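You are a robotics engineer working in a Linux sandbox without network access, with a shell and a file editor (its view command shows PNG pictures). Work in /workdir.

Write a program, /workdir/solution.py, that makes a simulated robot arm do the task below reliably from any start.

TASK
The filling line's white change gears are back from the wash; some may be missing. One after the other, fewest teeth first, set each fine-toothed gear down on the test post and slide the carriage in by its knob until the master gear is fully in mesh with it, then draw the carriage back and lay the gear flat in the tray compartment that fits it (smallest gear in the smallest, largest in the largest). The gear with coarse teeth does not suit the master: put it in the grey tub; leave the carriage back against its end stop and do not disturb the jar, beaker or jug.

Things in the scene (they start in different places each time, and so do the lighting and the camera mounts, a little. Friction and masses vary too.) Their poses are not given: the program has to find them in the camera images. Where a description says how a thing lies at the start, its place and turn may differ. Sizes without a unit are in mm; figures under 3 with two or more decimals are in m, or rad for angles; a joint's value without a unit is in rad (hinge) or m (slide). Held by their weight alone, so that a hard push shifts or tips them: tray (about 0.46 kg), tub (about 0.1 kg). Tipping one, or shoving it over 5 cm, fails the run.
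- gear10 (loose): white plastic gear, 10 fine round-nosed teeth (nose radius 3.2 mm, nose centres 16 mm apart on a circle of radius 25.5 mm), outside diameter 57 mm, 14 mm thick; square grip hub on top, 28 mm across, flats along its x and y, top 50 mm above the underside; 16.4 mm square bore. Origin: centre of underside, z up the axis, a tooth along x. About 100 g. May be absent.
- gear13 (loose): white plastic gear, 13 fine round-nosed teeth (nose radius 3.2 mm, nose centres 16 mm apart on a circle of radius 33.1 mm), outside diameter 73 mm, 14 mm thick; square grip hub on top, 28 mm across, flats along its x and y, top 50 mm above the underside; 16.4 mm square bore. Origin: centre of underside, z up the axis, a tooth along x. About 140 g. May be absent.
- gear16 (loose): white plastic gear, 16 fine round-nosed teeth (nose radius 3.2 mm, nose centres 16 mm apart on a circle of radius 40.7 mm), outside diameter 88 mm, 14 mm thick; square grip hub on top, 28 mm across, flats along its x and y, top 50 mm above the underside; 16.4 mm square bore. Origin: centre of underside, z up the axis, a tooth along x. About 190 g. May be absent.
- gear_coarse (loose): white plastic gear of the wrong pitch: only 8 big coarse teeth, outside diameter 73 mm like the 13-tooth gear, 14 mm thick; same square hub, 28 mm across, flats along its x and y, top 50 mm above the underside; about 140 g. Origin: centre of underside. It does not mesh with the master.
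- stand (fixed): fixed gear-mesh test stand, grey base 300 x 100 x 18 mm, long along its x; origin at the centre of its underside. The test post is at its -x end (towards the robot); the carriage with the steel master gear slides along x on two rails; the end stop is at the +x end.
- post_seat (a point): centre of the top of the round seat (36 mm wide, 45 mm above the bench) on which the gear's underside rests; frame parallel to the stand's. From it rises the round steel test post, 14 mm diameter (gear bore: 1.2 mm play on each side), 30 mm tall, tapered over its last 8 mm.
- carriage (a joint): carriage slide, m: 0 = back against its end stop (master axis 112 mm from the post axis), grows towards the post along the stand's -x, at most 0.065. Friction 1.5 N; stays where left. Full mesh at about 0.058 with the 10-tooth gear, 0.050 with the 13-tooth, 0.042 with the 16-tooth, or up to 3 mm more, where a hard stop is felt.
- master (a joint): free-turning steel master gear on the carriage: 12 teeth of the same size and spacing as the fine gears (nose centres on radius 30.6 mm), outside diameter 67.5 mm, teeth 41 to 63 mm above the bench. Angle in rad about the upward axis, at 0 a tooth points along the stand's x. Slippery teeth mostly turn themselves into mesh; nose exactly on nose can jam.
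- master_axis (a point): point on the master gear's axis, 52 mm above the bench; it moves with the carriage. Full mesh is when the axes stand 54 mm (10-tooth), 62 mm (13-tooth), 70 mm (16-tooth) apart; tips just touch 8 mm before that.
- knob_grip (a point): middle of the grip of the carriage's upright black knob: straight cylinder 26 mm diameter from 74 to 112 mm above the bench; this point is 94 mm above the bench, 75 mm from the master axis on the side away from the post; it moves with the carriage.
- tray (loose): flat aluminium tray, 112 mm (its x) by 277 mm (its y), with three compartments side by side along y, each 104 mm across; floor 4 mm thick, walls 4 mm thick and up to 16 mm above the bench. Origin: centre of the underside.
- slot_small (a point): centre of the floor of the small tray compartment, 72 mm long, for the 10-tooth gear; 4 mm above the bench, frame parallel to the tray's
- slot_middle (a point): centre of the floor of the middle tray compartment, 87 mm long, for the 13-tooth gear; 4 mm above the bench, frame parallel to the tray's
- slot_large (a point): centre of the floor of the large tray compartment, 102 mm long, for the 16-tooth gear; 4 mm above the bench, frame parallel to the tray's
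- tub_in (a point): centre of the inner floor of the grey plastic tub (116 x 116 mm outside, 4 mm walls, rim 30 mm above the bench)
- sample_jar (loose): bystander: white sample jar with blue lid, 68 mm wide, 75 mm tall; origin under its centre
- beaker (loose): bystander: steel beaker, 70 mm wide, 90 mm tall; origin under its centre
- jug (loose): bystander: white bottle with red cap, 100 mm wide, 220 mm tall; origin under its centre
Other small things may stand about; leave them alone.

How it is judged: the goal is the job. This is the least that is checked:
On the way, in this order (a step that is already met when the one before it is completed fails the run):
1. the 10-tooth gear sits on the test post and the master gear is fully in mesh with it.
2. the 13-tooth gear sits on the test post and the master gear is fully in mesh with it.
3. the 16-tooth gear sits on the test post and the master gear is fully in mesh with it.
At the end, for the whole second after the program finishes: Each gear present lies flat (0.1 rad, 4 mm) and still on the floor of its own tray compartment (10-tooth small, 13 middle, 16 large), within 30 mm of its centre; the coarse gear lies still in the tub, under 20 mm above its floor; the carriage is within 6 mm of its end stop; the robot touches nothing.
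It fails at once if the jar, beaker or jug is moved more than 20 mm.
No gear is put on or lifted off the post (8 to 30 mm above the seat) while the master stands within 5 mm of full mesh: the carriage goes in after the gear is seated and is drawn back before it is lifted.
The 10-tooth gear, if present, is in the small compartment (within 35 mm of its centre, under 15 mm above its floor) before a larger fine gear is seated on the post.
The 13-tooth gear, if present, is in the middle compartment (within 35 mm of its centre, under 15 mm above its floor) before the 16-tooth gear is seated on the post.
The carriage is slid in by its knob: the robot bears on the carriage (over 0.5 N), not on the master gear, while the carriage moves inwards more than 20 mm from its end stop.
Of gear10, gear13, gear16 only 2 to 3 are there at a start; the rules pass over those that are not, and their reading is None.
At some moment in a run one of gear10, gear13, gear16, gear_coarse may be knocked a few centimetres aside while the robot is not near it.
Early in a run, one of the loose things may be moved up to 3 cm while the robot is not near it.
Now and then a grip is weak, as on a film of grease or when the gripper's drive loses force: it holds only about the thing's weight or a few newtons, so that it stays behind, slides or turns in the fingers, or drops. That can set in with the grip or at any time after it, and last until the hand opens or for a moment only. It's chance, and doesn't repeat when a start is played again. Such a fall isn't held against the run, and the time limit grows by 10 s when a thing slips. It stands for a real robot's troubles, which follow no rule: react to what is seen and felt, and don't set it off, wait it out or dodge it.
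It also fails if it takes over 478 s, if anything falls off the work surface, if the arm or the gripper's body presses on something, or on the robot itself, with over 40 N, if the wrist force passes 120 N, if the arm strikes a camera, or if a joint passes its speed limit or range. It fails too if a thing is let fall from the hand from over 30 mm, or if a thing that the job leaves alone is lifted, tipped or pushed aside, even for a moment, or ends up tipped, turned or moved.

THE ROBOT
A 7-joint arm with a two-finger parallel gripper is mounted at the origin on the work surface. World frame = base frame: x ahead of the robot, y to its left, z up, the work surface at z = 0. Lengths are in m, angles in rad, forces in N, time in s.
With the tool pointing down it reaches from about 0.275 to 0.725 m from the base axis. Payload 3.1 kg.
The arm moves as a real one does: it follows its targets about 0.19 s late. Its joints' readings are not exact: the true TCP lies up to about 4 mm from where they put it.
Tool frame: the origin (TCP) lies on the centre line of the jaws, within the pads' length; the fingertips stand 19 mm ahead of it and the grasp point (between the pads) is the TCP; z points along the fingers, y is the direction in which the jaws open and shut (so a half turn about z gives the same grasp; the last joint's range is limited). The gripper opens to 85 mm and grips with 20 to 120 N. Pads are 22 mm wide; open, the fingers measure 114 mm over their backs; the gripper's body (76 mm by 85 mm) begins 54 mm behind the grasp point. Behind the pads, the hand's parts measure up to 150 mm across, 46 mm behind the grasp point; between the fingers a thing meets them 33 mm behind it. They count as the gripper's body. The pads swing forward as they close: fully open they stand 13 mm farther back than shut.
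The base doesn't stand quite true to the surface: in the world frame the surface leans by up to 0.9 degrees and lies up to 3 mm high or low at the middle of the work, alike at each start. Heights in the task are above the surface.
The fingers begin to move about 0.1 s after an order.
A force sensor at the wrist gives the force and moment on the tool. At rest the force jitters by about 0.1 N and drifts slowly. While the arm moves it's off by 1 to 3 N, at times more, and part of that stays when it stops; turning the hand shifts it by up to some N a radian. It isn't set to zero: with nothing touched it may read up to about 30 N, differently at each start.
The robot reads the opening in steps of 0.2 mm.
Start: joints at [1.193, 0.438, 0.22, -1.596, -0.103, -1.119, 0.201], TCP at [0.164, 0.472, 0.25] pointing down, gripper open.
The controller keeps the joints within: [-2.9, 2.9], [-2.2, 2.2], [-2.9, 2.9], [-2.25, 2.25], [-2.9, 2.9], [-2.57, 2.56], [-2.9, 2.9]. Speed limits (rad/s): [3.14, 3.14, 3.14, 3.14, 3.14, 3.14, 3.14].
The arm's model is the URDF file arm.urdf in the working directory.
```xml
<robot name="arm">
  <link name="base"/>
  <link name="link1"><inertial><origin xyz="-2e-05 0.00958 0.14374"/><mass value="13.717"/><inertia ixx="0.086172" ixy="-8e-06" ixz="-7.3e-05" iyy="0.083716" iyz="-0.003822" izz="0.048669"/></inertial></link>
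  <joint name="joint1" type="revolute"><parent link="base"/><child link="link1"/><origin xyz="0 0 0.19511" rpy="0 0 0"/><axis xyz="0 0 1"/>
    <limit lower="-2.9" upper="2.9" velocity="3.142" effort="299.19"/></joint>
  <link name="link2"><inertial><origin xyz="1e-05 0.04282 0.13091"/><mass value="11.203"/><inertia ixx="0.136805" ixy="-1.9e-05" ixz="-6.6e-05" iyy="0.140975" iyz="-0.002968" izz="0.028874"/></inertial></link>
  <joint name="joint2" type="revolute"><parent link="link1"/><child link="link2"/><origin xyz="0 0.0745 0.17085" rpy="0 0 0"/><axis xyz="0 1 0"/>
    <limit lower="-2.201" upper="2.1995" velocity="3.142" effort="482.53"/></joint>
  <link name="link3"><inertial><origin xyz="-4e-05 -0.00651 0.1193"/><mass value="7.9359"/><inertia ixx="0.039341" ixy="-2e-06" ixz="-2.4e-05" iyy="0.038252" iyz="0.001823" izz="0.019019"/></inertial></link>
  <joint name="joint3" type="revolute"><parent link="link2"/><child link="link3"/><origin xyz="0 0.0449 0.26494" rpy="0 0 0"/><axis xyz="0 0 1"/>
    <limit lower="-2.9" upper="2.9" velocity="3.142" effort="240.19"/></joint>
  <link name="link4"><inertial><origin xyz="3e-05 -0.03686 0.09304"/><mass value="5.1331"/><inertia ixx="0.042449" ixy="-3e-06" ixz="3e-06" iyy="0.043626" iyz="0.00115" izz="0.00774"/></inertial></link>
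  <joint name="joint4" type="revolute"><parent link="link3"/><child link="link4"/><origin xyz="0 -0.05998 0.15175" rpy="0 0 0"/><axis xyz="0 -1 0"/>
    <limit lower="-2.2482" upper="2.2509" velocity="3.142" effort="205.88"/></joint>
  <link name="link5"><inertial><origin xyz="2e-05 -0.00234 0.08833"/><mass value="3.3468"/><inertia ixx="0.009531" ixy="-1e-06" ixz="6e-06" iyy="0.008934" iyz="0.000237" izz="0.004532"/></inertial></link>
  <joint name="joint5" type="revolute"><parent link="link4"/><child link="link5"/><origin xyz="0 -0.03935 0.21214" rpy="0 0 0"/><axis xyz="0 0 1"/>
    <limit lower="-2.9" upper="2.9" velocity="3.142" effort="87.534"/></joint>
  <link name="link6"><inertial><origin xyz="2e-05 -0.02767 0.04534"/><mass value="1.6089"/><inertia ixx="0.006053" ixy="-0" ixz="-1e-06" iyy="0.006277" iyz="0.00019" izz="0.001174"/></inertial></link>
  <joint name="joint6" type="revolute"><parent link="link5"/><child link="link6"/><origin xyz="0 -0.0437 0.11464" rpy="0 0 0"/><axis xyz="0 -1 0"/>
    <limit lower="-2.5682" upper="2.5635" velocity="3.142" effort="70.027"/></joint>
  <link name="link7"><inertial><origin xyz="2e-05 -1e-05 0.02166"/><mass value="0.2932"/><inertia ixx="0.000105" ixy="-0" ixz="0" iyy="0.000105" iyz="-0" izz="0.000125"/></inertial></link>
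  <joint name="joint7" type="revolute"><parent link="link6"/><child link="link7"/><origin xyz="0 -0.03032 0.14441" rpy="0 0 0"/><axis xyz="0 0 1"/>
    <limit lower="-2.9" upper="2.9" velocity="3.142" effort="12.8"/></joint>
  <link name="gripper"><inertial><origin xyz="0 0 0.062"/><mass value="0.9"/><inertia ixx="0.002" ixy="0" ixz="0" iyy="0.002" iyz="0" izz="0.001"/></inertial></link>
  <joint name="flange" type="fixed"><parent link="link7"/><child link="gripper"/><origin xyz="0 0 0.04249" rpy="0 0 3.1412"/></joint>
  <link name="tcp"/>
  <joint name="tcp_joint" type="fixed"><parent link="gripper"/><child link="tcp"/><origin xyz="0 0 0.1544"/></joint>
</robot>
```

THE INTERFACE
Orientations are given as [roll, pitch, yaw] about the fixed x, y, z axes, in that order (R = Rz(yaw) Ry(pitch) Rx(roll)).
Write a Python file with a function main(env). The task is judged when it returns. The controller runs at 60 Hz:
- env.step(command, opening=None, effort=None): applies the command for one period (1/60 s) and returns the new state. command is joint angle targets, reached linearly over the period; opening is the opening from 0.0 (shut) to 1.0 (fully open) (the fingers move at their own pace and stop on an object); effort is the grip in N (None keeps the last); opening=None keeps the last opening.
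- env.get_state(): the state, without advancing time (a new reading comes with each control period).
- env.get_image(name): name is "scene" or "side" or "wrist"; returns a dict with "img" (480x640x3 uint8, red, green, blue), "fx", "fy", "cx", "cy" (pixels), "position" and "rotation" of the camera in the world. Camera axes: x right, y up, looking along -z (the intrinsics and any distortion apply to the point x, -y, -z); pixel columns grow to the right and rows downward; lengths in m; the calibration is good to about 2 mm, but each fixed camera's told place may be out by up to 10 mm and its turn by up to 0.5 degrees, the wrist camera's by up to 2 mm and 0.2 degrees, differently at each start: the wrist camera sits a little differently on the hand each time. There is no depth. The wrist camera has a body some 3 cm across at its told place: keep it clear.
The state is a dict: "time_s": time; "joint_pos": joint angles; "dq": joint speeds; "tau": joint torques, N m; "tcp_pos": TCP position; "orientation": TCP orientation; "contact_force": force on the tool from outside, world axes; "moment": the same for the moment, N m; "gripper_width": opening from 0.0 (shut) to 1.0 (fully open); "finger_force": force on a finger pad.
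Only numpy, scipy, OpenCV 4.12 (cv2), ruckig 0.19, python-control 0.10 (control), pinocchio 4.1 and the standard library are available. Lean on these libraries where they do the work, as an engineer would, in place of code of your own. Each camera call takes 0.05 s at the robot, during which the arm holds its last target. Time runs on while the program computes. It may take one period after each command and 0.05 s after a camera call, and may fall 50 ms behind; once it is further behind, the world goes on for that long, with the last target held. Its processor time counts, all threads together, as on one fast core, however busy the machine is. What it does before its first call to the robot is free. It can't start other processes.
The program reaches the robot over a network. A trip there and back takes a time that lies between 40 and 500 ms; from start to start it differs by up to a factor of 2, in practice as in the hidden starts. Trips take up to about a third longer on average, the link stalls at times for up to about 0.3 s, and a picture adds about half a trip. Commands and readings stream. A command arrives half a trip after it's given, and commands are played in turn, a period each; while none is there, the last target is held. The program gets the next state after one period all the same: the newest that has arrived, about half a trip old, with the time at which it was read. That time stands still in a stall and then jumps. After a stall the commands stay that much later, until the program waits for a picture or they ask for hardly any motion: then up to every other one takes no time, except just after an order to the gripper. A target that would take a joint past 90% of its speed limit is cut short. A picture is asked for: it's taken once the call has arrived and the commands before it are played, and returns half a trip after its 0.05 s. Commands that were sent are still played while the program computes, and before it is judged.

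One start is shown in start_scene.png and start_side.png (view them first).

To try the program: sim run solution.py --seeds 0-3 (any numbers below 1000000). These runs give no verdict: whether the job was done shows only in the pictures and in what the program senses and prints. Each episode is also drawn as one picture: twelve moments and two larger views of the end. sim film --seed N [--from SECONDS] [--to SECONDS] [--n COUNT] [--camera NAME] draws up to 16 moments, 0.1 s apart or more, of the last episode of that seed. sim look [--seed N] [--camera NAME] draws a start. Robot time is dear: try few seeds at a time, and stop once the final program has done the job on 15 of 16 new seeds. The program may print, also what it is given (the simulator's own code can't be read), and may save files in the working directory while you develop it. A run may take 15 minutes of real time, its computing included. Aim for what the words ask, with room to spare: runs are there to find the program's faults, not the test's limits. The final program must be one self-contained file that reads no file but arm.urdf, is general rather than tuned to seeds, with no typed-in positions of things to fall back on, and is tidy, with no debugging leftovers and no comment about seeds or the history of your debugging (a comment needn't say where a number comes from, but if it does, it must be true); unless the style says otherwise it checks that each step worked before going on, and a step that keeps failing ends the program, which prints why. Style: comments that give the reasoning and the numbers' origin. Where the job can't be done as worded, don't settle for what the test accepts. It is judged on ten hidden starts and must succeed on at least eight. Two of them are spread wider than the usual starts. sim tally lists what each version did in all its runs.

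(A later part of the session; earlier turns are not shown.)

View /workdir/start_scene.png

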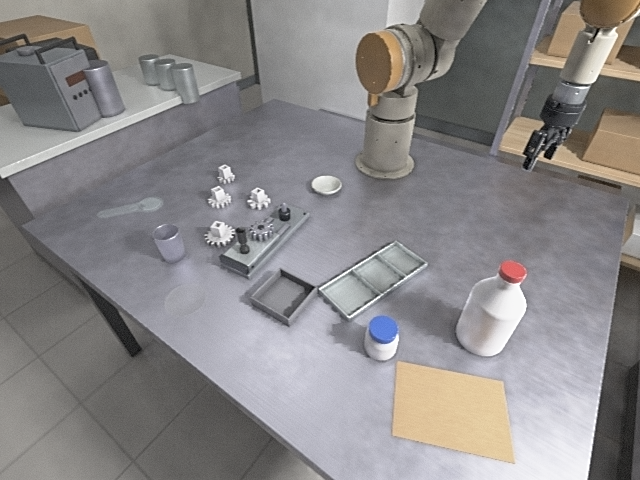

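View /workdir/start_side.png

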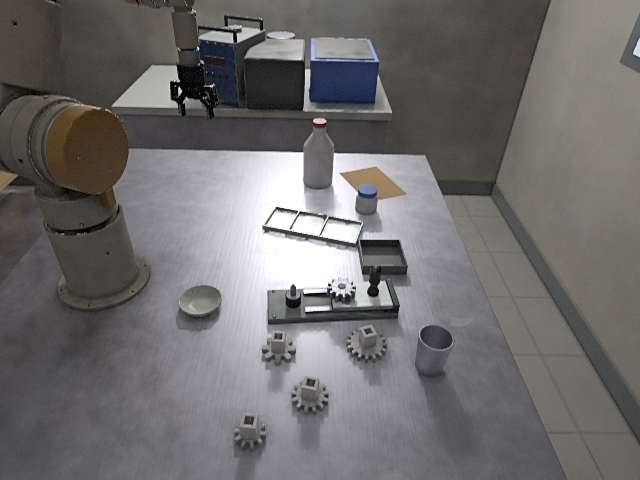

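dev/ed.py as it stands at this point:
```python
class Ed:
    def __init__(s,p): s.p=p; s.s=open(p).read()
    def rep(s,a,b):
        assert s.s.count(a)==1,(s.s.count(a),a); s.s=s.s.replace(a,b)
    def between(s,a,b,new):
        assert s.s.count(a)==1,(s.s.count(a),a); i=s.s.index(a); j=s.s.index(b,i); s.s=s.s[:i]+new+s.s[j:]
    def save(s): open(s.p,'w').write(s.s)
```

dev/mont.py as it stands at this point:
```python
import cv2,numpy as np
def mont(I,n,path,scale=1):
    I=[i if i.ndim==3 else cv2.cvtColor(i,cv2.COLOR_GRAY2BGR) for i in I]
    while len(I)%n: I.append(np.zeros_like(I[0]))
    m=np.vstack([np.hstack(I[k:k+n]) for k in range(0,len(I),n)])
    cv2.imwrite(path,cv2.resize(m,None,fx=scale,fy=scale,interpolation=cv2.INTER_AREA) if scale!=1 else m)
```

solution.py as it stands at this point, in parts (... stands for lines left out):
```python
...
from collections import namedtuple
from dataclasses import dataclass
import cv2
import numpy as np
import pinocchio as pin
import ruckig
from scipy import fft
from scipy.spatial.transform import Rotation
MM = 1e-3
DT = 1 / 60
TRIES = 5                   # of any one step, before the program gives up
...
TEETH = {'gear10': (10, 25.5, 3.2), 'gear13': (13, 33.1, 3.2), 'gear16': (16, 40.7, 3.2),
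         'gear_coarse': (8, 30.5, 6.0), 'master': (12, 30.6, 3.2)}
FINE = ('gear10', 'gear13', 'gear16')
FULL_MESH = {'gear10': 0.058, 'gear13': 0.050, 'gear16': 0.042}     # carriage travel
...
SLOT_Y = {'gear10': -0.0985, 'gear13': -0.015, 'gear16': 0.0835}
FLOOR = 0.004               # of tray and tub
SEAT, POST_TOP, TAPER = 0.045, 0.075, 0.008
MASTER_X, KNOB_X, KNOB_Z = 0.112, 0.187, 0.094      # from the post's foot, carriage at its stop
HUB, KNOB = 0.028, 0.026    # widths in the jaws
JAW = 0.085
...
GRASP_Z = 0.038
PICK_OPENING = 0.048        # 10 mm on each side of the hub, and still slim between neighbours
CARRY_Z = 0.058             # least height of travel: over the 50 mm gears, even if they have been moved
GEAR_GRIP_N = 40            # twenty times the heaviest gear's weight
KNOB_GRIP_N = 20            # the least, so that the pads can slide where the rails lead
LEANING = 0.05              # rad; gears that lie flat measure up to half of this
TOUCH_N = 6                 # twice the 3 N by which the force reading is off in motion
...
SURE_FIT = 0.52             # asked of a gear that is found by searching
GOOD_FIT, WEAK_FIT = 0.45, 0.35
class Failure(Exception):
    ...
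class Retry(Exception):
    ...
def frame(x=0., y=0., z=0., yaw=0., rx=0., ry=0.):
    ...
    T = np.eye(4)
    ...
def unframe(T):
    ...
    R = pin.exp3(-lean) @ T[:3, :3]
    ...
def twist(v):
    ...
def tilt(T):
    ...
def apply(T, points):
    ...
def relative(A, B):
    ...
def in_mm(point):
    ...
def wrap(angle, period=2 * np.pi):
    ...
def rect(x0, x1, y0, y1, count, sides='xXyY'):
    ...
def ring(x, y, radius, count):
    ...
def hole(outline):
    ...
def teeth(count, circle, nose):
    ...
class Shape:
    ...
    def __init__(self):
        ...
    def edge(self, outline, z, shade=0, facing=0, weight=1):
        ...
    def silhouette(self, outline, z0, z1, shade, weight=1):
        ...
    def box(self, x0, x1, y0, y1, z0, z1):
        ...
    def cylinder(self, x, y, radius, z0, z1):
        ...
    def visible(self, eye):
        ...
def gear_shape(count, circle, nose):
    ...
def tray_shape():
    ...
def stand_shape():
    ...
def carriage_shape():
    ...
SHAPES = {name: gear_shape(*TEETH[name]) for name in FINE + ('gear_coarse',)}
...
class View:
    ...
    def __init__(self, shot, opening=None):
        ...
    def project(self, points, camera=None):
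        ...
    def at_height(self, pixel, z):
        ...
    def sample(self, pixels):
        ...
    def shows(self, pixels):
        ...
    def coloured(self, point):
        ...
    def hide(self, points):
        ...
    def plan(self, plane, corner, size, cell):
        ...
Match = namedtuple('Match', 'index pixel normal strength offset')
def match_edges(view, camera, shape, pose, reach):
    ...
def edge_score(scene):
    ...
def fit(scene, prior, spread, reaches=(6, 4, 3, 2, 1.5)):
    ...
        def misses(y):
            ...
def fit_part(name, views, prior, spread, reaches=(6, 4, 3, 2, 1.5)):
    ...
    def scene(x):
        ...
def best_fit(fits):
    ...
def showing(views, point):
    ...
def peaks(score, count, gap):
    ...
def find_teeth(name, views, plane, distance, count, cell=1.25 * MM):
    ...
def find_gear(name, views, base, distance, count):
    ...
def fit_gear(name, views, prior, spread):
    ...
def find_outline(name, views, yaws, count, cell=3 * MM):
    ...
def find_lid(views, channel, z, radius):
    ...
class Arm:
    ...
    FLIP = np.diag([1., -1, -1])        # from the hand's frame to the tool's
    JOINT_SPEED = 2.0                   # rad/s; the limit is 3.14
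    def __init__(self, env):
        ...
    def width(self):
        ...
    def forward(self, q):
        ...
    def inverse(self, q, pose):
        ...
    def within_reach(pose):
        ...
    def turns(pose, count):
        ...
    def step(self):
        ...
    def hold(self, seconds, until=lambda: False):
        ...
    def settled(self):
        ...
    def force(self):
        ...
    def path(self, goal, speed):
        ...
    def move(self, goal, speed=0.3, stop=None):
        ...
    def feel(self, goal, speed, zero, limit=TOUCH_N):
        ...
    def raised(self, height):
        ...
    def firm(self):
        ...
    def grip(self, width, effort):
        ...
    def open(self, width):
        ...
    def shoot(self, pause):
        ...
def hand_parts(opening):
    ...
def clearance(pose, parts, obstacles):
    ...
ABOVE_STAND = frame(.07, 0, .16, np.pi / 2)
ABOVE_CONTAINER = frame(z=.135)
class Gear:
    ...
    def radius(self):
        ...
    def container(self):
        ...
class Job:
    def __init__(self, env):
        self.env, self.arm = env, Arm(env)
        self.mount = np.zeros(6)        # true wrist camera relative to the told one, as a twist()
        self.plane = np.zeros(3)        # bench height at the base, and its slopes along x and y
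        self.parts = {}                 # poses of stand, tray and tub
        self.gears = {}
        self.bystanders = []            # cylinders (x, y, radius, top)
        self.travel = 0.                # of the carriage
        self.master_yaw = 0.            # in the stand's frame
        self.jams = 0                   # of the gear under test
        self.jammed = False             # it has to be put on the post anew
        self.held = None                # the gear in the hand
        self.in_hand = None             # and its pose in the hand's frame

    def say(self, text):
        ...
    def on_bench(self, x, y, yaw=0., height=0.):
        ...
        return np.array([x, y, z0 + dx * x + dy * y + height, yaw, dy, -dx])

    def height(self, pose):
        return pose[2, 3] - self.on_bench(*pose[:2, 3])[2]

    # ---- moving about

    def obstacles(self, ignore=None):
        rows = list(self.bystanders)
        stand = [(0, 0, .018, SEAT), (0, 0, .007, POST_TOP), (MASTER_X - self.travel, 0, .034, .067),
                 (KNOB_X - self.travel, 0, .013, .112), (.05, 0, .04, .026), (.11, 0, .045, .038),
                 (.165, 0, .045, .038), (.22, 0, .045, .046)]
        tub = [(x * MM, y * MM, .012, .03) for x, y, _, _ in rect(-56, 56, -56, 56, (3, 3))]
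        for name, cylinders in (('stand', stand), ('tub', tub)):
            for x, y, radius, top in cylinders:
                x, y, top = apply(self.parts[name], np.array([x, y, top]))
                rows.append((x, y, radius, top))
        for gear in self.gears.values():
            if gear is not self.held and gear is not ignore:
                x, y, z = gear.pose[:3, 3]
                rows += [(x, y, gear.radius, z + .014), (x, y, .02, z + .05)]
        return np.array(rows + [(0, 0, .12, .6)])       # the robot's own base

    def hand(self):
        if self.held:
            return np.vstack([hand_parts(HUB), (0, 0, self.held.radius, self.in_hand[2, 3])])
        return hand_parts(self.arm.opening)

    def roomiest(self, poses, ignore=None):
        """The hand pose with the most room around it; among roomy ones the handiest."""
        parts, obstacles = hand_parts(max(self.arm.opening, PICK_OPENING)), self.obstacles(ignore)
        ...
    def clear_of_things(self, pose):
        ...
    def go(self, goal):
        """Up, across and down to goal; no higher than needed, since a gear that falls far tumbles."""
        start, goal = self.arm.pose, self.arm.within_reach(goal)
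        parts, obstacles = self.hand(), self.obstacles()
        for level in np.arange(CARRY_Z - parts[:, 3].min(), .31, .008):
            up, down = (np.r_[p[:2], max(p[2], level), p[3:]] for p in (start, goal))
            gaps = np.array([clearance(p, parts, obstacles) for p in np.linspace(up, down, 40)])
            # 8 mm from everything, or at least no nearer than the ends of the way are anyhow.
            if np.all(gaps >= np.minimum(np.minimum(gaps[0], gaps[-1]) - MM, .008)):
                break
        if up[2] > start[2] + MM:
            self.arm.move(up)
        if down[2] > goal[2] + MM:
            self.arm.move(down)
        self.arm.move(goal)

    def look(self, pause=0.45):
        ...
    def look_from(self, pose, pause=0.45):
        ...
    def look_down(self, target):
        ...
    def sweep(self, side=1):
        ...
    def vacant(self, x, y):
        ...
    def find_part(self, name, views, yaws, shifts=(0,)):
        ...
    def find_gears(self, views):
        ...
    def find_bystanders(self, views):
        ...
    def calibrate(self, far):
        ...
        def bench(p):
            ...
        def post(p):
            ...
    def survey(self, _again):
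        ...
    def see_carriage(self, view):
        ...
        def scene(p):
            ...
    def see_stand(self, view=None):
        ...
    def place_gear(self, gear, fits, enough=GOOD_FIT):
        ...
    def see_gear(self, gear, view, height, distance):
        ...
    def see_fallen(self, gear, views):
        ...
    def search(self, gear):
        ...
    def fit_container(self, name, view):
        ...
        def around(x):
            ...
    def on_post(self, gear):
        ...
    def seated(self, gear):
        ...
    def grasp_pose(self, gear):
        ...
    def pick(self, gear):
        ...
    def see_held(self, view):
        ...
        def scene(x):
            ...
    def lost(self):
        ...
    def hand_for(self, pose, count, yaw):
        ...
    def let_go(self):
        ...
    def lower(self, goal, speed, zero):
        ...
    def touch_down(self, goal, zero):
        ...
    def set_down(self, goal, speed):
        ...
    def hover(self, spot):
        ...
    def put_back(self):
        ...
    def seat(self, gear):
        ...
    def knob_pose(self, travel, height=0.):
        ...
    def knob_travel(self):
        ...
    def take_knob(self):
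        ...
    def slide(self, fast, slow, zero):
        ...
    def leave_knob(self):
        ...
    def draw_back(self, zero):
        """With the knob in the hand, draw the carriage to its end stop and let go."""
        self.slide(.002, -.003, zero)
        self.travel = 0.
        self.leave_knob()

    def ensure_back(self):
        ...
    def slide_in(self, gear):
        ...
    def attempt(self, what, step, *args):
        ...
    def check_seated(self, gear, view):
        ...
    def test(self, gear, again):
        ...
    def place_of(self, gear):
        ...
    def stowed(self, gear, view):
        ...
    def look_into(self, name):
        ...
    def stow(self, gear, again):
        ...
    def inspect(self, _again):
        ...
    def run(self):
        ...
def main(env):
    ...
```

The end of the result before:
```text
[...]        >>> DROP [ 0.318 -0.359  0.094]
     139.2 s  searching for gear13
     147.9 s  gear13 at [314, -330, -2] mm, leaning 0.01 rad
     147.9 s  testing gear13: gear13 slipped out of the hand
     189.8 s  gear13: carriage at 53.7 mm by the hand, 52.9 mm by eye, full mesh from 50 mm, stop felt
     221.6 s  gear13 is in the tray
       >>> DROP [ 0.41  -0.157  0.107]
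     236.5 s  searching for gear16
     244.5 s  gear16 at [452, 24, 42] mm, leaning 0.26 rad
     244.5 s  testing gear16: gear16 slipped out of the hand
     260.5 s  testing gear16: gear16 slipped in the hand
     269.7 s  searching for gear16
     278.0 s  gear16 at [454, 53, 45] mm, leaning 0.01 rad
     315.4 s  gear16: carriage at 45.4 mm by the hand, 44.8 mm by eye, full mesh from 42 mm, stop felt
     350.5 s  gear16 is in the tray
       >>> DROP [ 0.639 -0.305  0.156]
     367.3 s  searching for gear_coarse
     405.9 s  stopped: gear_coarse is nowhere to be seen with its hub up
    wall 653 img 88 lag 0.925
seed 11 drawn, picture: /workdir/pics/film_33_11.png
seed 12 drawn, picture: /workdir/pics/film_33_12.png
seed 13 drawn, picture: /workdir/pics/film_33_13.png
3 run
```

```bash
cd /workdir/dev; awk '$1>=183 && $1<=236' out_11-13.txt | head -32 | cut -c1-140; echo; awk '/^seed 13: /,0' out_11-13.txt | awk '$1>=244 && $1<=300' | cut -c1-140; cd ..; sim film --seed 13 --from 362 --to 366 --n 9 --camera scene;  sim film --seed 13 --from 248 --to 266 --n 12 --camera wrist
```

```text
     183.0 s  gear16 at [507, -143, 39] mm, leaning 0.27 rad
     183.0 s      . held [0.4, 0.1, -37.7, -0.2, -7.4][0.4, 0.1, -37.7, -0.2, -7.4] sc 0.08 v41 w 48.0
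     183.0 s  testing gear16: gear16 slipped out of the hand
     189.3 s      . see_carriage 0.6 sc 0.65 v45
     196.8 s      . held [-0.0, 0.0, -38.0, 0.0, 0.0][1.0, 0.0, -38.6, -0.0, -1.2] sc 0.81 v47 w 27.3
     199.5 s      . held [1.0, 0.0, -38.6, -0.0, -1.2][-9.9, 0.2, -37.9, -0.5, 205.6] sc 0.72 v48 w 27.3
     199.5 s  testing gear16: gear16 slipped in the hand
     201.4 s      . feel lower True short 4.1 [ 1.3  0.3 22.1]
     205.4 s      . see_carriage -0.1 sc 0.67 v49
     208.0 s  searching for gear16
     216.0 s  gear16 at [516, -115, 42] mm, leaning 0.01 rad
     221.8 s      . see_gear gear16 True [-0.3, -0.8, 44.8, 358.5, 1.6, -1.0] sc 0.75 v54
     227.7 s      . feel pick False short 0.0 [ 7.1  1.2 -2.9]
     228.8 s      . held [-0.5, 0.0, -38.2, 1.2, -1.5][-0.7, 0.4, -38.2, 0.5, -6.7] sc 0.72 v55 w 27.3
     230.6 s      . held [-0.7, 0.4, -38.2, 0.5, -6.7][-0.6, 0.3, -38.2, -0.2, -7.8] sc 0.67 v56 w 27.3
     183.6 s      . fit_container tray[-0.0, 0.1, -0.1, 0.2] sc 0.66 v43
     183.6 s      . see_gear gear13 True [476.3, 285.0, 5.6, -154.5, 5.9, 5.4] sc 0.76 v43
     183.6 s      . stowed True [-0.8, 1.4, 1.0, 1950.1, 6.9, 13.3]
     183.6 s  gear13 is in the tray
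     187.4 s      . see_gear gear16 True [662.1, -256.4, -2.7, 296.7, 5.1, 5.3] sc 0.81 v44
     192.5 s      . held [0.0, 0.0, -38.0, -0.0, -0.0][0.1, 0.1, -38.0, 0.4, -9.3] sc 0.79 v45 w 27.3
     197.3 s  searching for gear16
     205.4 s  gear16 at [676, -281, -3] mm, leaning 0.01 rad
     205.4 s      . held [0.1, 0.1, -38.0, 0.4, -9.3][0.1, 0.1, -38.0, 0.4, -9.3] sc 0.10 v46 w 48.0
     205.4 s  testing gear16: gear16 slipped out of the hand
     211.4 s      . see_carriage 0.2 sc 0.68 v50
     213.9 s      . see_gear gear16 True [675.7, -280.2, -2.8, 1883.3, 5.3, 5.4] sc 0.80 v51
     219.3 s      . held [-0.0, 0.0, -38.0, 0.0, 0.0][1.1, 0.0, -37.5, 0.4, -12.6] sc 0.78 v52 w 27.3
     222.8 s      . held [1.1, 0.0, -37.5, 0.4, -12.6][1.1, -0.0, -37.6, 1.0, -16.6] sc 0.73 v53 w 27.3
     229.1 s      . feel touch_down True short 0.7 [-3.   1.6 12.1]
     233.1 s      . see_carriage 0.1 sc 0.67 v54
     233.1 s      . see_gear gear16 True [0.9, 0.2, 45.6, -2927.9, 1.3, -0.4] sc 0.80 v54

     244.5 s  gear16 at [452, 24, 42] mm, leaning 0.26 rad
     244.5 s      . held [-0.2, -0.0, -38.0, -0.0, 1.5][-0.2, -0.0, -38.0, -0.0, 1.5] sc 0.12 v50 w 48.0
     244.5 s  testing gear16: gear16 slipped out of the hand
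     249.9 s      . see_carriage 0.3 sc 0.61 v54
     257.9 s      . held [-0.0, 0.0, -38.0, -0.0, 0.0][-0.0, -0.2, -38.3, 0.6, -1.9] sc 0.74 v56 w 27.3
     260.5 s      . held [-0.0, -0.2, -38.3, 0.6, -1.9][-8.2, -0.1, -37.7, -0.8, 150.1] sc 0.73 v57 w 27.3
     260.5 s  testing gear16: gear16 slipped in the hand
     262.8 s      . feel lower True short 2.7 [-0.6 -0.  17.7]
     267.0 s      . see_carriage 0.3 sc 0.61 v58
     269.7 s  searching for gear16
     278.0 s  gear16 at [454, 53, 45] mm, leaning 0.01 rad
     284.6 s      . see_gear gear16 True [-0.3, -0.4, 44.8, 213.8, 1.0, -1.2] sc 0.79 v63
     290.9 s      . feel pick False short 0.0 [ 8.2  0.8 -4.2]
     291.9 s      . held [-0.4, 0.0, -38.2, 0.7, -1.3][-0.7, -0.1, -38.1, 0.3, 0.4] sc 0.73 v64 w 27.3
     293.6 s      . held [-0.7, -0.1, -38.1, 0.3, 0.4][-0.7, -0.1, -38.0, -0.1, 1.6] sc 0.73 v65 w 27.3
picture: /workdir/pics/part_2_13.png
picture: /workdir/pics/part_3_13.png
```

```bash
cd /workdir; python - <<'E'
import sys; sys.path.insert(0,'dev')
from ed import *
e=Ed('solution.py')
e.rep('''            gaps = np.array([clearance(p, parts''','''            if self.held and clearance(up, parts[-1:], obstacles).min() < .005:
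                continue        # the gear is not yet clear of what it lay against
            gaps = np.array([clearance(p, parts''')
e.rep('''    def hand(self):
''','''    def hand(self):
        """The hand's cylinders; a held gear is the last."""
''')
e.rep('''    def obstacles(self, ignore=None):
''','''    def obstacles(self, ignore=None):
        """Everything known to stand on the bench, as cylinders (x, y, radius, top)."""
''')
e.rep("        self.travel = 0.\n        self.leave_knob()","        self.travel = 0.        # until the next look measures it\n        self.leave_knob()")
e.rep("It may","It may") if 0 else None
e.save()
E
sed -n 1,62p solution.py; sed -n '/^def find_teeth/,/^def find_outline/p' solution.py; time sim run solution.py --seeds 300-307 > dev/f1.txt; grep -v " at \[.*fit" dev/f1.txt
```

```text
"""Try the change gears on the mesh stand and put them away.

Everything is found by fitting edge models of the parts to wrist-camera pictures.  A sweep over the
bench finds the parts; pictures of the post from several wrist angles then give both the post's
place and the error of the camera's mount.  Each pick follows a fresh look, the gear is measured in
the hand before it is set down, and each result is looked at before the next step.

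Lengths are in m, except the outlines of the parts, which are in mm.
"""
from collections import namedtuple
from dataclasses import dataclass

import cv2
import numpy as np
import pinocchio as pin
import ruckig
from scipy import fft
from scipy.spatial.transform import Rotation

MM = 1e-3
DT = 1 / 60
TRIES = 5                   # of any one step, before the program gives up

# Teeth: count, radius of the nose centres, nose radius (mm).  From the task, except the coarse
# gear's 6 mm nose, which is measured in pictures.
TEETH = {'gear10': (10, 25.5, 3.2), 'gear13': (13, 33.1, 3.2), 'gear16': (16, 40.7, 3.2),
         'gear_coarse': (8, 30.5, 6.0), 'master': (12, 30.6, 3.2)}
FINE = ('gear10', 'gear13', 'gear16')
FULL_MESH = {'gear10': 0.058, 'gear13': 0.050, 'gear16': 0.042}     # carriage travel
# Compartment centres along the tray's y: 4 mm walls around lengths of 72, 87 and 102 mm.
SLOT_Y = {'gear10': -0.0985, 'gear13': -0.015, 'gear16': 0.0835}
FLOOR = 0.004               # of tray and tub
SEAT, POST_TOP, TAPER = 0.045, 0.075, 0.008
MASTER_X, KNOB_X, KNOB_Z = 0.112, 0.187, 0.094      # from the post's foot, carriage at its stop
HUB, KNOB = 0.028, 0.026    # widths in the jaws

JAW = 0.085
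# TCP above the gear's underside: the fingertips (19 mm ahead) stay 5 mm clear of the 14 mm teeth.
GRASP_Z = 0.038
PICK_OPENING = 0.048        # 10 mm on each side of the hub, and still slim between neighbours
CARRY_Z = 0.058             # least height of travel: over the 50 mm gears, even if they have been moved
GEAR_GRIP_N = 40            # twenty times the heaviest gear's weight
KNOB_GRIP_N = 20            # the least, so that the pads can slide where the rails lead
LEANING = 0.05              # rad; gears that lie flat measure up to half of this
TOUCH_N = 6                 # twice the 3 N by which the force reading is off in motion
# Edge scores.  In recorded pictures, clear views of a part mostly scored 0.6 to 0.8, shaded or
# half hidden ones 0.4 to 0.6, and wrong poses 0.3 or less.
SURE_FIT = 0.52             # asked of a gear that is found by searching
GOOD_FIT, WEAK_FIT = 0.45, 0.35


class Failure(Exception):
    """A step cannot be done; the program ends."""


class Retry(Exception):
    """A step went wrong in a way that a fresh look and another try may mend."""


# ---------------------------------------------------------------------------------------- geometry

def frame(x=0., y=0., z=0., yaw=0., rx=0., ry=0.):
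def find_teeth(name, views, plane, distance, count, cell=1.25 * MM):
    """Candidates (strength, x, y, yaw) for a ring of teeth whose tops lie in the xy plane of the
    pose plane, within distance of its origin.  They are given in that pose's frame.

    n teeth show as the n-th harmonic of the brightness around their circle; its phase is the yaw.
    """
    n, circle, nose = TEETH[name]
    h = int((circle + nose + 3) * MM / cell)
    y, x = np.mgrid[-h:h + 1, -h:h + 1] * cell / MM
    band = np.exp(-.5 * ((np.hypot(x, y) - circle + 1) / 2) ** 2)
    band /= band.sum()
    wave = band * np.exp(1j * n * np.arctan2(y, x))
    side = 2 * (int(distance / cell) + h) + 1
    corner = np.full(2, -(side // 2) * cell)
    plans = [view.plan(plane, corner, (side, side), cell) for view in views]
    detail = np.mean([(grey - cv2.GaussianBlur(grey, (0, 0), 4 * MM / cell)) * clear for grey, clear in plans], 0)
    harmonic = cv2.filter2D(detail, -1, wave.real) + 1j * cv2.filter2D(detail, -1, wave.imag)
    strength = np.abs(harmonic) * np.sqrt(2 / (np.abs(cv2.filter2D(detail ** 2, -1, band)) + 4 ** 2))
    strength, harmonic, corner = strength[h:-h, h:-h], harmonic[h:-h, h:-h], corner + h * cell
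    return [(strength[i, j], *(corner + cell * np.array([j, i])), np.angle(harmonic[i, j]) / n)
            for i, j in peaks(strength, count, int(0.02 / cell))]


def find_gear(name, views, base, distance, count):
    """Candidates (strength, *the six numbers of frame()) for a gear lying in the xy plane of base."""
    return [(strength, *unframe(base @ frame(x, y, 0, yaw)))
            for strength, x, y, yaw in find_teeth(name, views, base @ frame(z=.014), distance, count)]


def fit_gear(name, views, prior, spread):
    """Fit a gear whose yaw is known up to a whole number of teeth; the hub settles that number."""
    n = TEETH[name][0]
    x, _ = fit_part(name, views, prior, spread, (5, 3))
    turns = [x + [0, 0, 0, 2 * np.pi * k / n, 0, 0] for k in range(n // np.gcd(n, 4))]
    x = max(turns, key=lambda t: edge_score([(v, v.camera, SHAPES[name], frame(*t)) for v in views]))
    x[2] = np.clip(x[2], prior[2] - spread[2], prior[2] + spread[2])
    return fit_part(name, views, x, spread, (4, 3, 2, 1.5))


def find_outline(name, views, yaws, count, cell=3 * MM):
seed 300: ran (269.06 s, 10.1 s of it while the program computed)
  peaks (forces smoothed over 0.04 s; joint_speed as a share of its limit): {'wrist_N': 31.71, 'joint_speed': 0.6}
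  printed:
      69.1 s  gear10: carriage at 60.3 mm by the hand, 60.2 mm by eye, full mesh from 58 mm, stop felt
     101.7 s  gear10 is in the tray
     138.1 s  gear13: carriage at 53.2 mm by the hand, 53.3 mm by eye, full mesh from 50 mm, stop felt
     169.0 s  gear13 is in the tray
     205.6 s  gear16: carriage at 45.5 mm by the hand, 45.5 mm by eye, full mesh from 42 mm, stop felt
     236.2 s  gear16 is in the tray
     262.0 s  gear_coarse is in the tub
     266.6 s  done
seed 301: ran (223.66 s, 11.34 s of it while the program computed)
  peaks (forces smoothed over 0.04 s; joint_speed as a share of its limit): {'wrist_N': 38.06, 'joint_speed': 0.6}
  printed:
      91.0 s  gear13: carriage at 52.8 mm by the hand, 51.4 mm by eye, full mesh from 50 mm, stop felt
     123.7 s  gear13 is in the tray
     158.6 s  gear16: carriage at 45.3 mm by the hand, 44.2 mm by eye, full mesh from 42 mm, stop felt
     190.1 s  gear16 is in the tray
     217.1 s  gear_coarse is in the tub
     221.6 s  done
seed 302: ran (263.62 s, 10.34 s of it while the program computed)
  peaks (forces smoothed over 0.04 s; joint_speed as a share of its limit): {'wrist_N': 36.61, 'joint_speed': 0.6}
  printed:
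      64.9 s  gear10: carriage at 60.2 mm by the hand, 59.7 mm by eye, full mesh from 58 mm, stop felt
      94.5 s  gear10 is in the tray
     103.7 s  testing gear13: gear13 slipped in the hand
     140.8 s  gear13: carriage at 53.5 mm by the hand, 53.0 mm by eye, full mesh from 50 mm, stop felt
     169.9 s  gear13 is in the tray
     203.0 s  gear16: carriage at 45.5 mm by the hand, 45.4 mm by eye, full mesh from 42 mm, stop felt
     233.0 s  gear16 is in the tray
     257.3 s  gear_coarse is in the tub
     261.4 s  done
seed 303: ran (287.47 s, 10.54 s of it while the program computed)
  peaks (forces smoothed over 0.04 s; joint_speed as a share of its limit): {'wrist_N': 35.18, 'joint_speed': 0.6}
  printed:
      69.6 s  gear10: carriage at 59.3 mm by the hand, 59.6 mm by eye, full mesh from 58 mm, stop felt
     101.3 s  gear10 is in the tray
     111.0 s  testing gear13: gear13 slipped in the hand
     150.9 s  gear13: carriage at 53.2 mm by the hand, 54.0 mm by eye, full mesh from 50 mm, stop felt
     182.2 s  gear13 is in the tray
     219.5 s  gear16: carriage at 45.6 mm by the hand, 46.4 mm by eye, full mesh from 42 mm, stop felt
     251.4 s  gear16 is in the tray
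     280.6 s  gear_coarse is in the tub
     285.4 s  done
seed 304: ran (285.88 s, 9.75 s of it while the program computed)
  peaks (forces smoothed over 0.04 s; joint_speed as a share of its limit): {'wrist_N': 36.23, 'joint_speed': 0.6}
  printed:
      43.6 s  testing gear10: gear10 slipped in the hand
      83.9 s  gear10: carriage at 59.1 mm by the hand, 59.1 mm by eye, full mesh from 58 mm, stop felt
     115.5 s  gear10 is in the tray
     151.4 s  gear13: carriage at 53.0 mm by the hand, 53.3 mm by eye, full mesh from 50 mm, stop felt
     183.6 s  gear13 is in the tray
     217.8 s  gear16: carriage at 45.4 mm by the hand, 45.9 mm by eye, full mesh from 42 mm, stop felt
     251.1 s  gear16 is in the tray
     278.6 s  gear_coarse is in the tub
     283.8 s  done
seed 305: ran (243.72 s, 11.05 s of it while the program computed)
  peaks (forces smoothed over 0.04 s; joint_speed as a share of its limit): {'wrist_N': 37.5, 'joint_speed': 0.6}
  printed:
      91.9 s  gear10: carriage at 60.3 mm by the hand, 59.6 mm by eye, full mesh from 58 mm, stop felt
     126.1 s  gear10 is in the tray
     162.9 s  gear13: carriage at 53.4 mm by the hand, 52.9 mm by eye, full mesh from 50 mm, stop felt
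     195.8 s  gear13 is in the tray
     206.9 s  stowing gear_coarse: gear_coarse slipped in the hand
     236.6 s  gear_coarse is in the tub
     241.6 s  done
seed 306: ran (303.48 s, 10.5 s of it while the program computed)
  peaks (forces smoothed over 0.04 s; joint_speed as a share of its limit): {'wrist_N': 30.99, 'joint_speed': 0.6}
  printed:
      72.5 s  gear10: carriage at 60.1 mm by the hand, 60.8 mm by eye, full mesh from 58 mm, stop felt
      90.4 s  stowing gear10: the grip on gear10 has gone weak
     127.1 s  gear10 is in the tray
     164.1 s  gear13: carriage at 53.4 mm by the hand, 54.4 mm by eye, full mesh from 50 mm, stop felt
     197.7 s  gear13 is in the tray
     235.5 s  gear16: carriage at 45.7 mm by the hand, 45.9 mm by eye, full mesh from 42 mm, stop felt
     270.4 s  gear16 is in the tray
     296.8 s  gear_coarse is in the tub
     301.4 s  done
seed 307: ran (244.34 s, 10.99 s of it while the program computed)
  peaks (forces smoothed over 0.04 s; joint_speed as a share of its limit): {'wrist_N': 40.02, 'joint_speed': 0.59}
  printed:
      93.2 s  gear13: carriage at 53.4 mm by the hand, 53.4 mm by eye, full mesh from 50 mm, stop felt
     125.9 s  gear13 is in the tray
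     162.9 s  gear16: carriage at 45.4 mm by the hand, 45.8 mm by eye, full mesh from 42 mm, stop felt
     182.6 s  stowing gear16: gear16 slipped out of the hand
     211.5 s  gear16 is in the tray
     237.4 s  gear_coarse is in the tub
     242.2 s  done
seed 300 drawn, picture: /workdir/pics/film_41_300.png
seed 301 drawn, picture: /workdir/pics/film_41_301.png
seed 302 drawn, picture: /workdir/pics/film_41_302.png
seed 303 drawn, picture: /workdir/pics/film_41_303.png
seed 304 drawn, picture: /workdir/pics/film_41_304.png
seed 305 drawn, picture: /workdir/pics/film_41_305.png
seed 306 drawn, picture: /workdir/pics/film_41_306.png
seed 307 drawn, picture: /workdir/pics/film_41_307.png
8 run

real	16m43.455s
user	0m0.049s
sys	0m0.007s
```

```bash
cd /workdir; cp solution.py dev/before.py; python - <<'E'
import sys,ast; sys.path.insert(0,'dev')
from ed import *
e=Ed('solution.py')
e.between("Everything is found by fitting","\nLengths are in m",'''The parts are found by fitting edge models to wrist-camera pictures, the jug and jar by the colour
of their lids.  A sweep over the bench finds them; pictures of the post from several wrist angles
then give both the post's place and the error of the camera's mount.  Each pick follows a fresh
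look, the gear is measured in the hand before it is set down, and each result is looked at before
the next step.
''')
e.save()
a,b=(ast.parse(open(f).read()).body[1:] for f in('solution.py','dev/before.py'))
print('same code:',[ast.dump(x) for x in a]==[ast.dump(x) for x in b])
E
time sim run solution.py --seeds 308-315 > dev/f2.txt; grep -v " at \[.*fit" dev/f2.txt
```

```text
same code: True
seed 308: ran (296.06 s, 9.92 s of it while the program computed)
  peaks (forces smoothed over 0.04 s; joint_speed as a share of its limit): {'wrist_N': 34.17, 'joint_speed': 0.59}
  printed:
      43.4 s  testing gear10: gear10 slipped in the hand
      83.0 s  gear10: carriage at 59.8 mm by the hand, 60.3 mm by eye, full mesh from 58 mm, stop felt
     102.1 s  stowing gear10: gear10 slipped out of the hand
     129.8 s  gear10 is in the tray
     167.5 s  gear13: carriage at 52.7 mm by the hand, 53.5 mm by eye, full mesh from 50 mm, stop felt
     199.3 s  gear13 is in the tray
     235.2 s  gear16: carriage at 45.1 mm by the hand, 45.9 mm by eye, full mesh from 42 mm, stop felt
     266.1 s  gear16 is in the tray
     289.6 s  gear_coarse is in the tub
     294.0 s  done
seed 309: ran (213.23 s, 11.22 s of it while the program computed)
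  peaks (forces smoothed over 0.04 s; joint_speed as a share of its limit): {'wrist_N': 33.66, 'joint_speed': 0.6}
  printed:
      85.8 s  gear10: carriage at 60.2 mm by the hand, 59.6 mm by eye, full mesh from 58 mm, stop felt
     116.7 s  gear10 is in the tray
     149.9 s  gear16: carriage at 45.2 mm by the hand, 44.6 mm by eye, full mesh from 42 mm, stop felt
     182.5 s  gear16 is in the tray
     206.9 s  gear_coarse is in the tub
     211.2 s  done
seed 310: ran (261.33 s, 8.95 s of it while the program computed)
  peaks (forces smoothed over 0.04 s; joint_speed as a share of its limit): {'wrist_N': 35.94, 'joint_speed': 0.6}
  printed:
      66.8 s  gear10: carriage at 60.7 mm by the hand, 60.6 mm by eye, full mesh from 58 mm, stop felt
      98.5 s  gear10 is in the tray
     135.8 s  gear13: carriage at 53.3 mm by the hand, 53.5 mm by eye, full mesh from 50 mm, stop felt
     167.0 s  gear13 is in the tray
     200.7 s  gear16: carriage at 45.7 mm by the hand, 46.2 mm by eye, full mesh from 42 mm, stop felt
     231.1 s  gear16 is in the tray
     254.9 s  gear_coarse is in the tub
     259.3 s  done
seed 311: ran (267.67 s, 9.43 s of it while the program computed)
  peaks (forces smoothed over 0.04 s; joint_speed as a share of its limit): {'wrist_N': 39.86, 'joint_speed': 0.6}
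  printed:
      67.2 s  gear10: carriage at 59.7 mm by the hand, 60.5 mm by eye, full mesh from 58 mm, stop felt
     100.7 s  gear10 is in the tray
     139.4 s  gear13: carriage at 53.1 mm by the hand, 53.8 mm by eye, full mesh from 50 mm, stop felt
     170.7 s  gear13 is in the tray
     205.3 s  gear16: carriage at 45.2 mm by the hand, 46.2 mm by eye, full mesh from 42 mm, stop felt
     235.9 s  gear16 is in the tray
     261.0 s  gear_coarse is in the tub
     265.6 s  done
seed 312: ran (305.18 s, 9.95 s of it while the program computed)
  peaks (forces smoothed over 0.04 s; joint_speed as a share of its limit): {'wrist_N': 32.68, 'joint_speed': 0.6}
  printed:
      70.6 s  gear10: carriage at 60.1 mm by the hand, 59.9 mm by eye, full mesh from 58 mm, stop felt
      89.6 s  stowing gear10: gear10 slipped out of the hand
     102.0 s  stowing gear10: gear10 slipped in the hand
     135.3 s  gear10 is in the tray
     172.8 s  gear13: carriage at 52.9 mm by the hand, 53.4 mm by eye, full mesh from 50 mm, stop felt
     204.7 s  gear13 is in the tray
     239.7 s  gear16: carriage at 45.3 mm by the hand, 46.0 mm by eye, full mesh from 42 mm, stop felt
     271.4 s  gear16 is in the tray
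     298.6 s  gear_coarse is in the tub
     303.1 s  done
seed 313: ran (211.83 s, 9.76 s of it while the program computed)
  peaks (forces smoothed over 0.04 s; joint_speed as a share of its limit): {'wrist_N': 37.93, 'joint_speed': 0.6}
  printed:
      82.6 s  gear13: carriage at 53.4 mm by the hand, 54.1 mm by eye, full mesh from 50 mm, stop felt
     114.3 s  gear13 is in the tray
     148.6 s  gear16: carriage at 45.4 mm by the hand, 46.3 mm by eye, full mesh from 42 mm, stop felt
     179.0 s  gear16 is in the tray
     205.7 s  gear_coarse is in the tub
     210.0 s  done
seed 314: ran (218.92 s, 9.64 s of it while the program computed)
  peaks (forces smoothed over 0.04 s; joint_speed as a share of its limit): {'wrist_N': 33.65, 'joint_speed': 0.6}
  printed:
      87.9 s  gear13: carriage at 53.1 mm by the hand, 53.9 mm by eye, full mesh from 50 mm, stop felt
     120.1 s  gear13 is in the tray
     156.3 s  gear16: carriage at 45.1 mm by the hand, 45.9 mm by eye, full mesh from 42 mm, stop felt
     187.8 s  gear16 is in the tray
     212.2 s  gear_coarse is in the tub
     216.9 s  done
seed 315: ran (233.84 s, 9.81 s of it while the program computed)
  peaks (forces smoothed over 0.04 s; joint_speed as a share of its limit): {'wrist_N': 35.17, 'joint_speed': 0.59}
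  printed:
      90.9 s  gear13: carriage at 51.4 mm by the hand, 52.0 mm by eye, full mesh from 50 mm, stop felt
     124.5 s  gear13 is in the tray
     164.4 s  gear16: carriage at 45.6 mm by the hand, 46.1 mm by eye, full mesh from 42 mm, stop felt
     199.2 s  gear16 is in the tray
     226.8 s  gear_coarse is in the tub
     231.4 s  done
seed 308 drawn, picture: /workdir/pics/film_49_308.png
seed 309 drawn, picture: /workdir/pics/film_49_309.png
seed 310 drawn, picture: /workdir/pics/film_49_310.png
seed 311 drawn, picture: /workdir/pics/film_49_311.png
seed 312 drawn, picture: /workdir/pics/film_49_312.png
seed 313 drawn, picture: /workdir/pics/film_49_313.png
seed 314 drawn, picture: /workdir/pics/film_49_314.png
seed 315 drawn, picture: /workdir/pics/film_49_315.png
8 run

real	17m5.919s
user	0m0.044s
sys	0m0.004s
```

```bash
cd /workdir/dev; python - <<'E'
from mont import *
import glob
I=[]
for s in range(300,316):
    f=cv2.imread(glob.glob(f'../pics/film_*_{s}.png')[0])
    top=np.hstack([f[50:200,30:280],f[500:650,930:1180]]); bot=cv2.resize(f[675+90:675+440,690:1190],(500,350))
    i=np.vstack([top,bot]); cv2.putText(i,str(s),(5,490),0,.8,(0,255,255),2); I.append(i)
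mont(I,4,'m.png')
E
cd ..; sim tally | tail -12; grep -c "slipped\|weak" dev/f1.txt dev/f2.txt; grep -h "gear.* at \[" dev/f1.txt dev/f2.txt | wc -l; grep -h "searching" dev/f1.txt dev/f2.txt; grep -n "seed\|debug\|TODO" solution.py
```

View /workdir/dev/m.png

```text
version 2, dev/p1.py: 3 runs, on seeds 0-1,6; peak wrist force 2 N, highest fall 0 mm, largest shift of a thing to be left alone 0 mm
version 3, dev/p2.py: 5 runs, on seeds 0-4; peak wrist force 3 N, highest fall 0 mm, largest shift of a thing to be left alone 0 mm
version 4, dev/run.py: 1 runs, on seeds 0; peak wrist force 38 N, highest fall 0 mm, largest shift of a thing to be left alone 0 mm
version 5, dev/run.py: 3 runs, on seeds 1,6,18; peak wrist force 39 N, highest fall 0 mm, largest shift of a thing to be left alone 0 mm
version 6, dev/run.py: 3 runs, on seeds 11,15,18; peak wrist force 33 N, highest fall 67 mm, largest shift of a thing to be left alone 0 mm
version 7, dev/run.py: 4 runs, on seeds 100-103; peak wrist force 42 N, highest fall 0 mm, largest shift of a thing to be left alone 0 mm
version 8, dev/run.py: 3 runs, on seeds 11,15,18; peak wrist force 35 N, highest fall 17 mm, largest shift of a thing to be left alone 0 mm
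version 9, dev/run.py: 4 runs, on seeds 200-203; peak wrist force 46 N, highest fall 0 mm, largest shift of a thing to be left alone 0 mm
version 10, dev/run.py: 3 runs, on seeds 11,15,18; peak wrist force 37 N, highest fall 59 mm, largest shift of a thing to be left alone 0 mm
version 11, dev/run.py: 3 runs, on seeds 11-13; peak wrist force 48 N, highest fall 101 mm, largest shift of a thing to be left alone 0 mm
version 12, solution.py: 8 runs, on seeds 300-307; peak wrist force 40 N, highest fall 0 mm, largest shift of a thing to be left alone 0 mm
version 13, solution.py as it stands: 8 runs, on seeds 308-315; peak wrist force 40 N, highest fall 19 mm, largest shift of a thing to be left alone 0 mm
dev/f1.txt:6
dev/f2.txt:4
78
```

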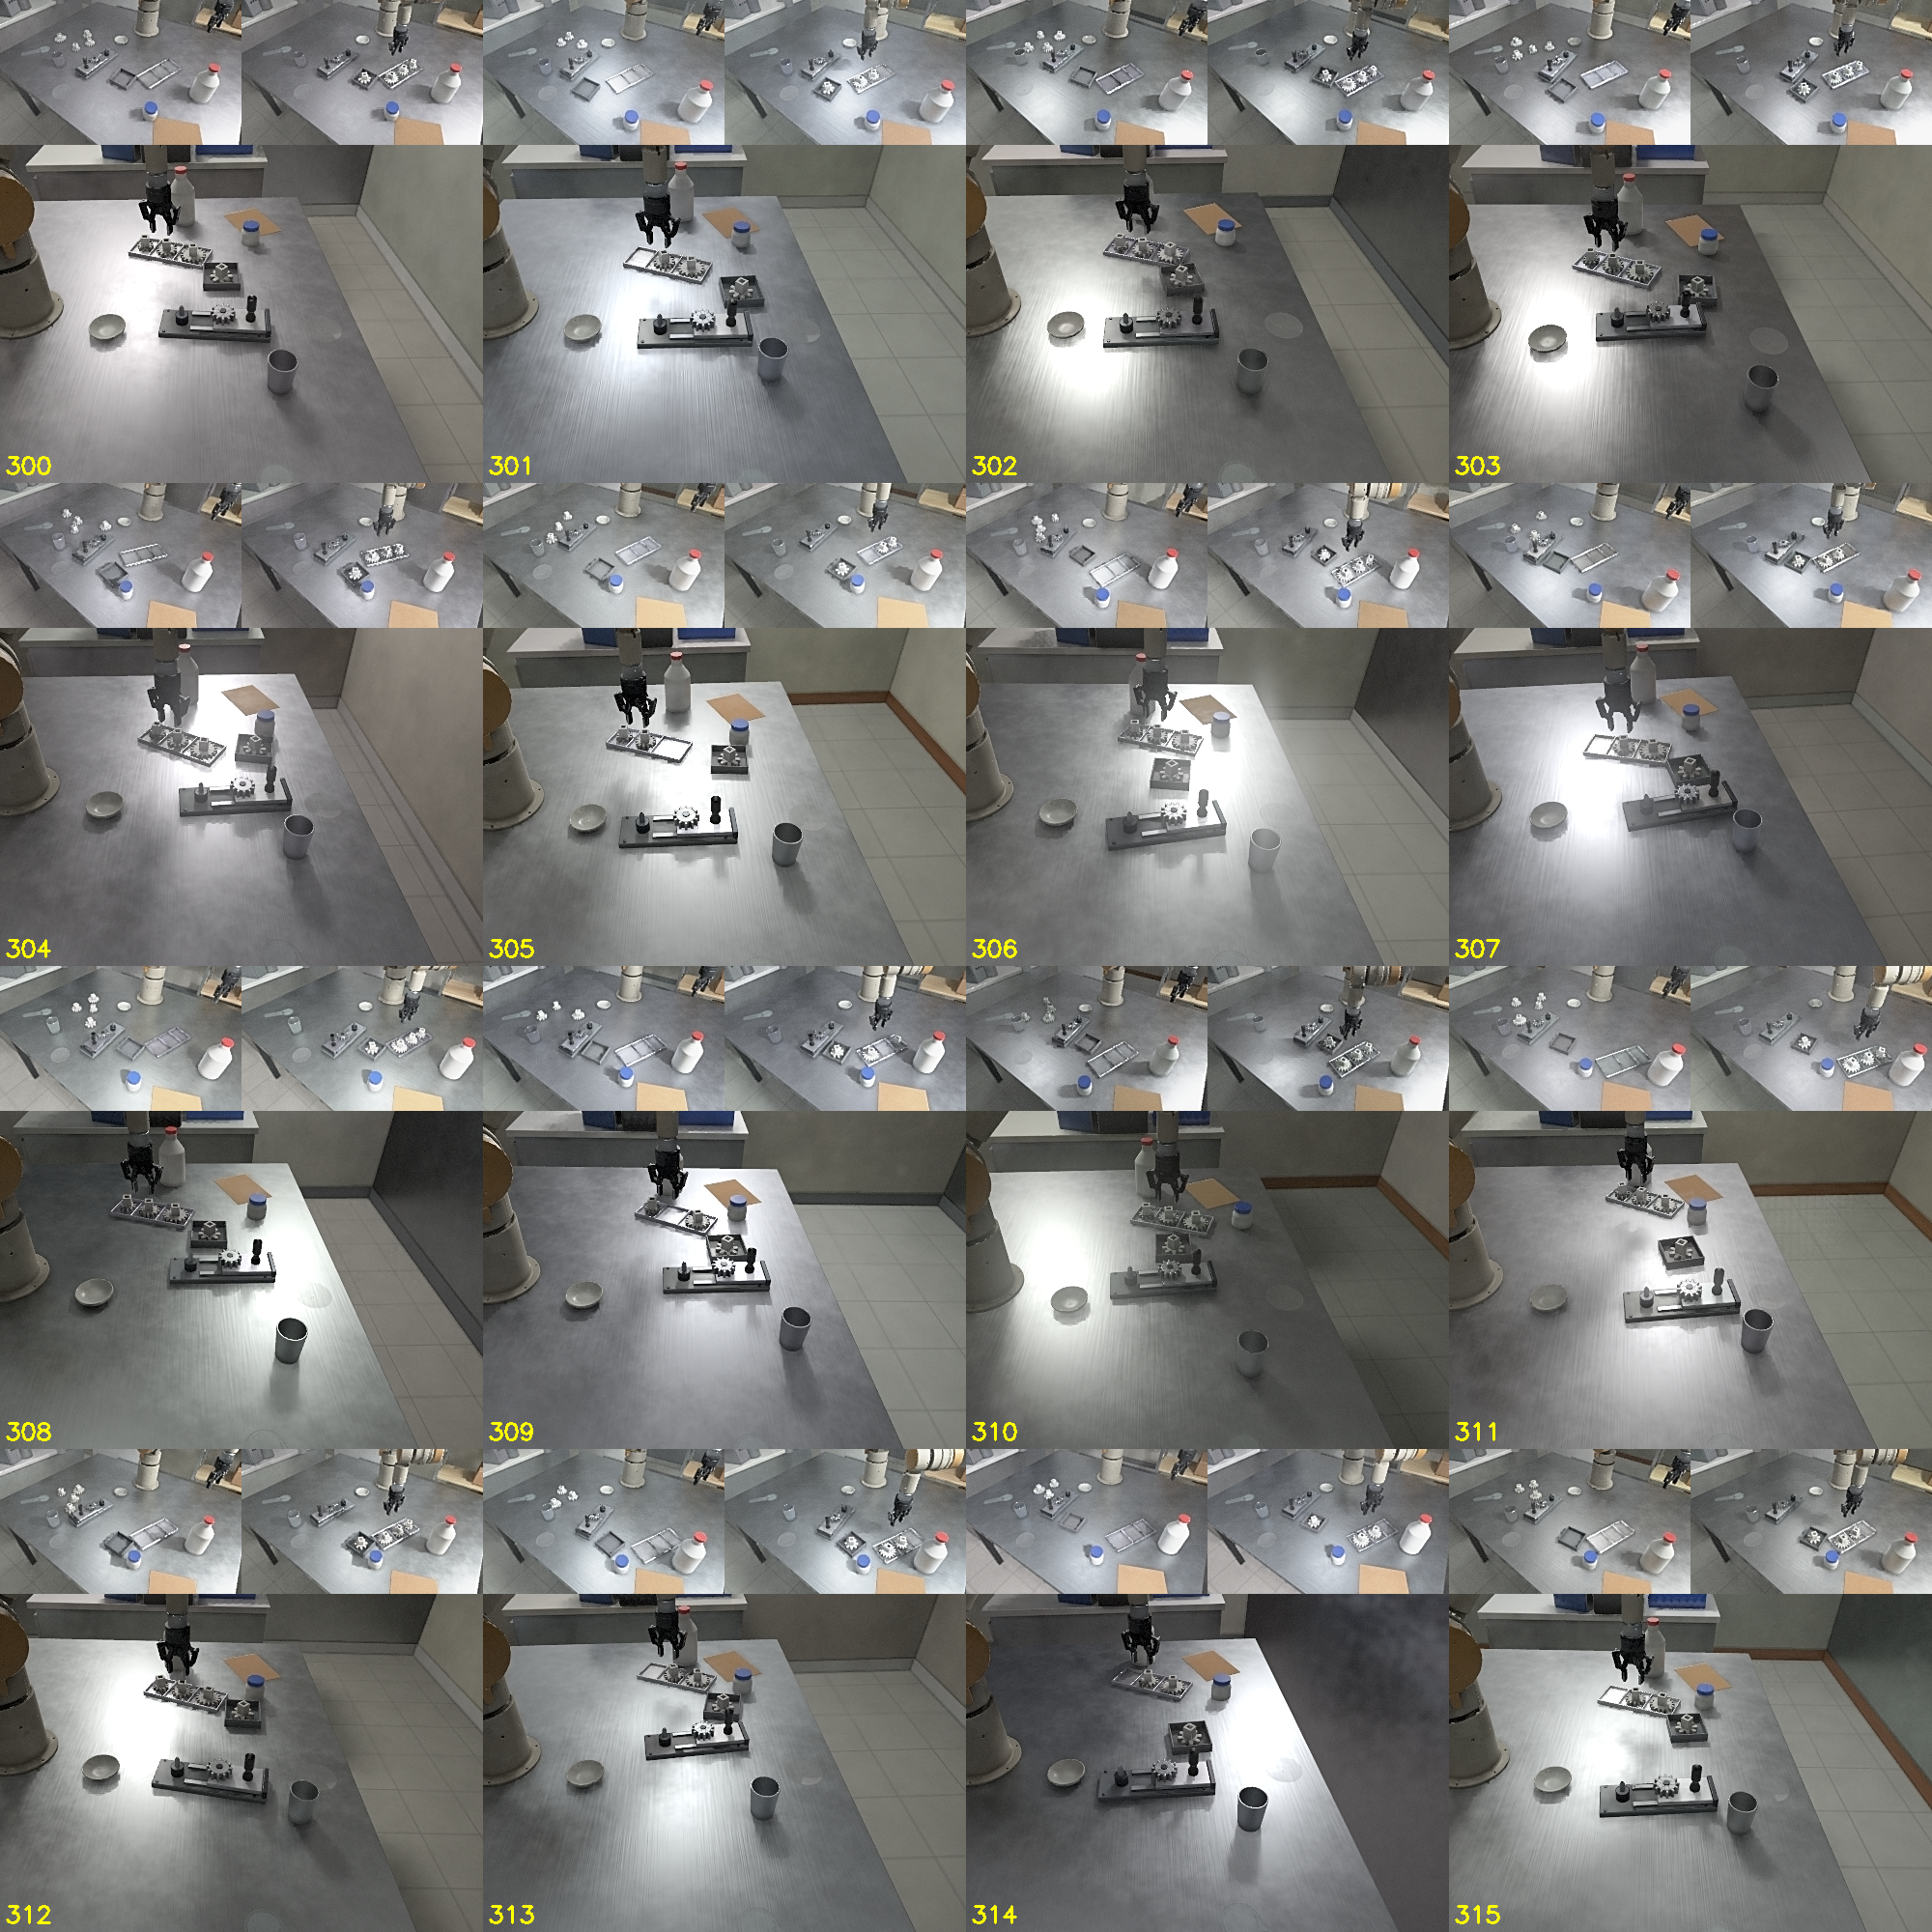

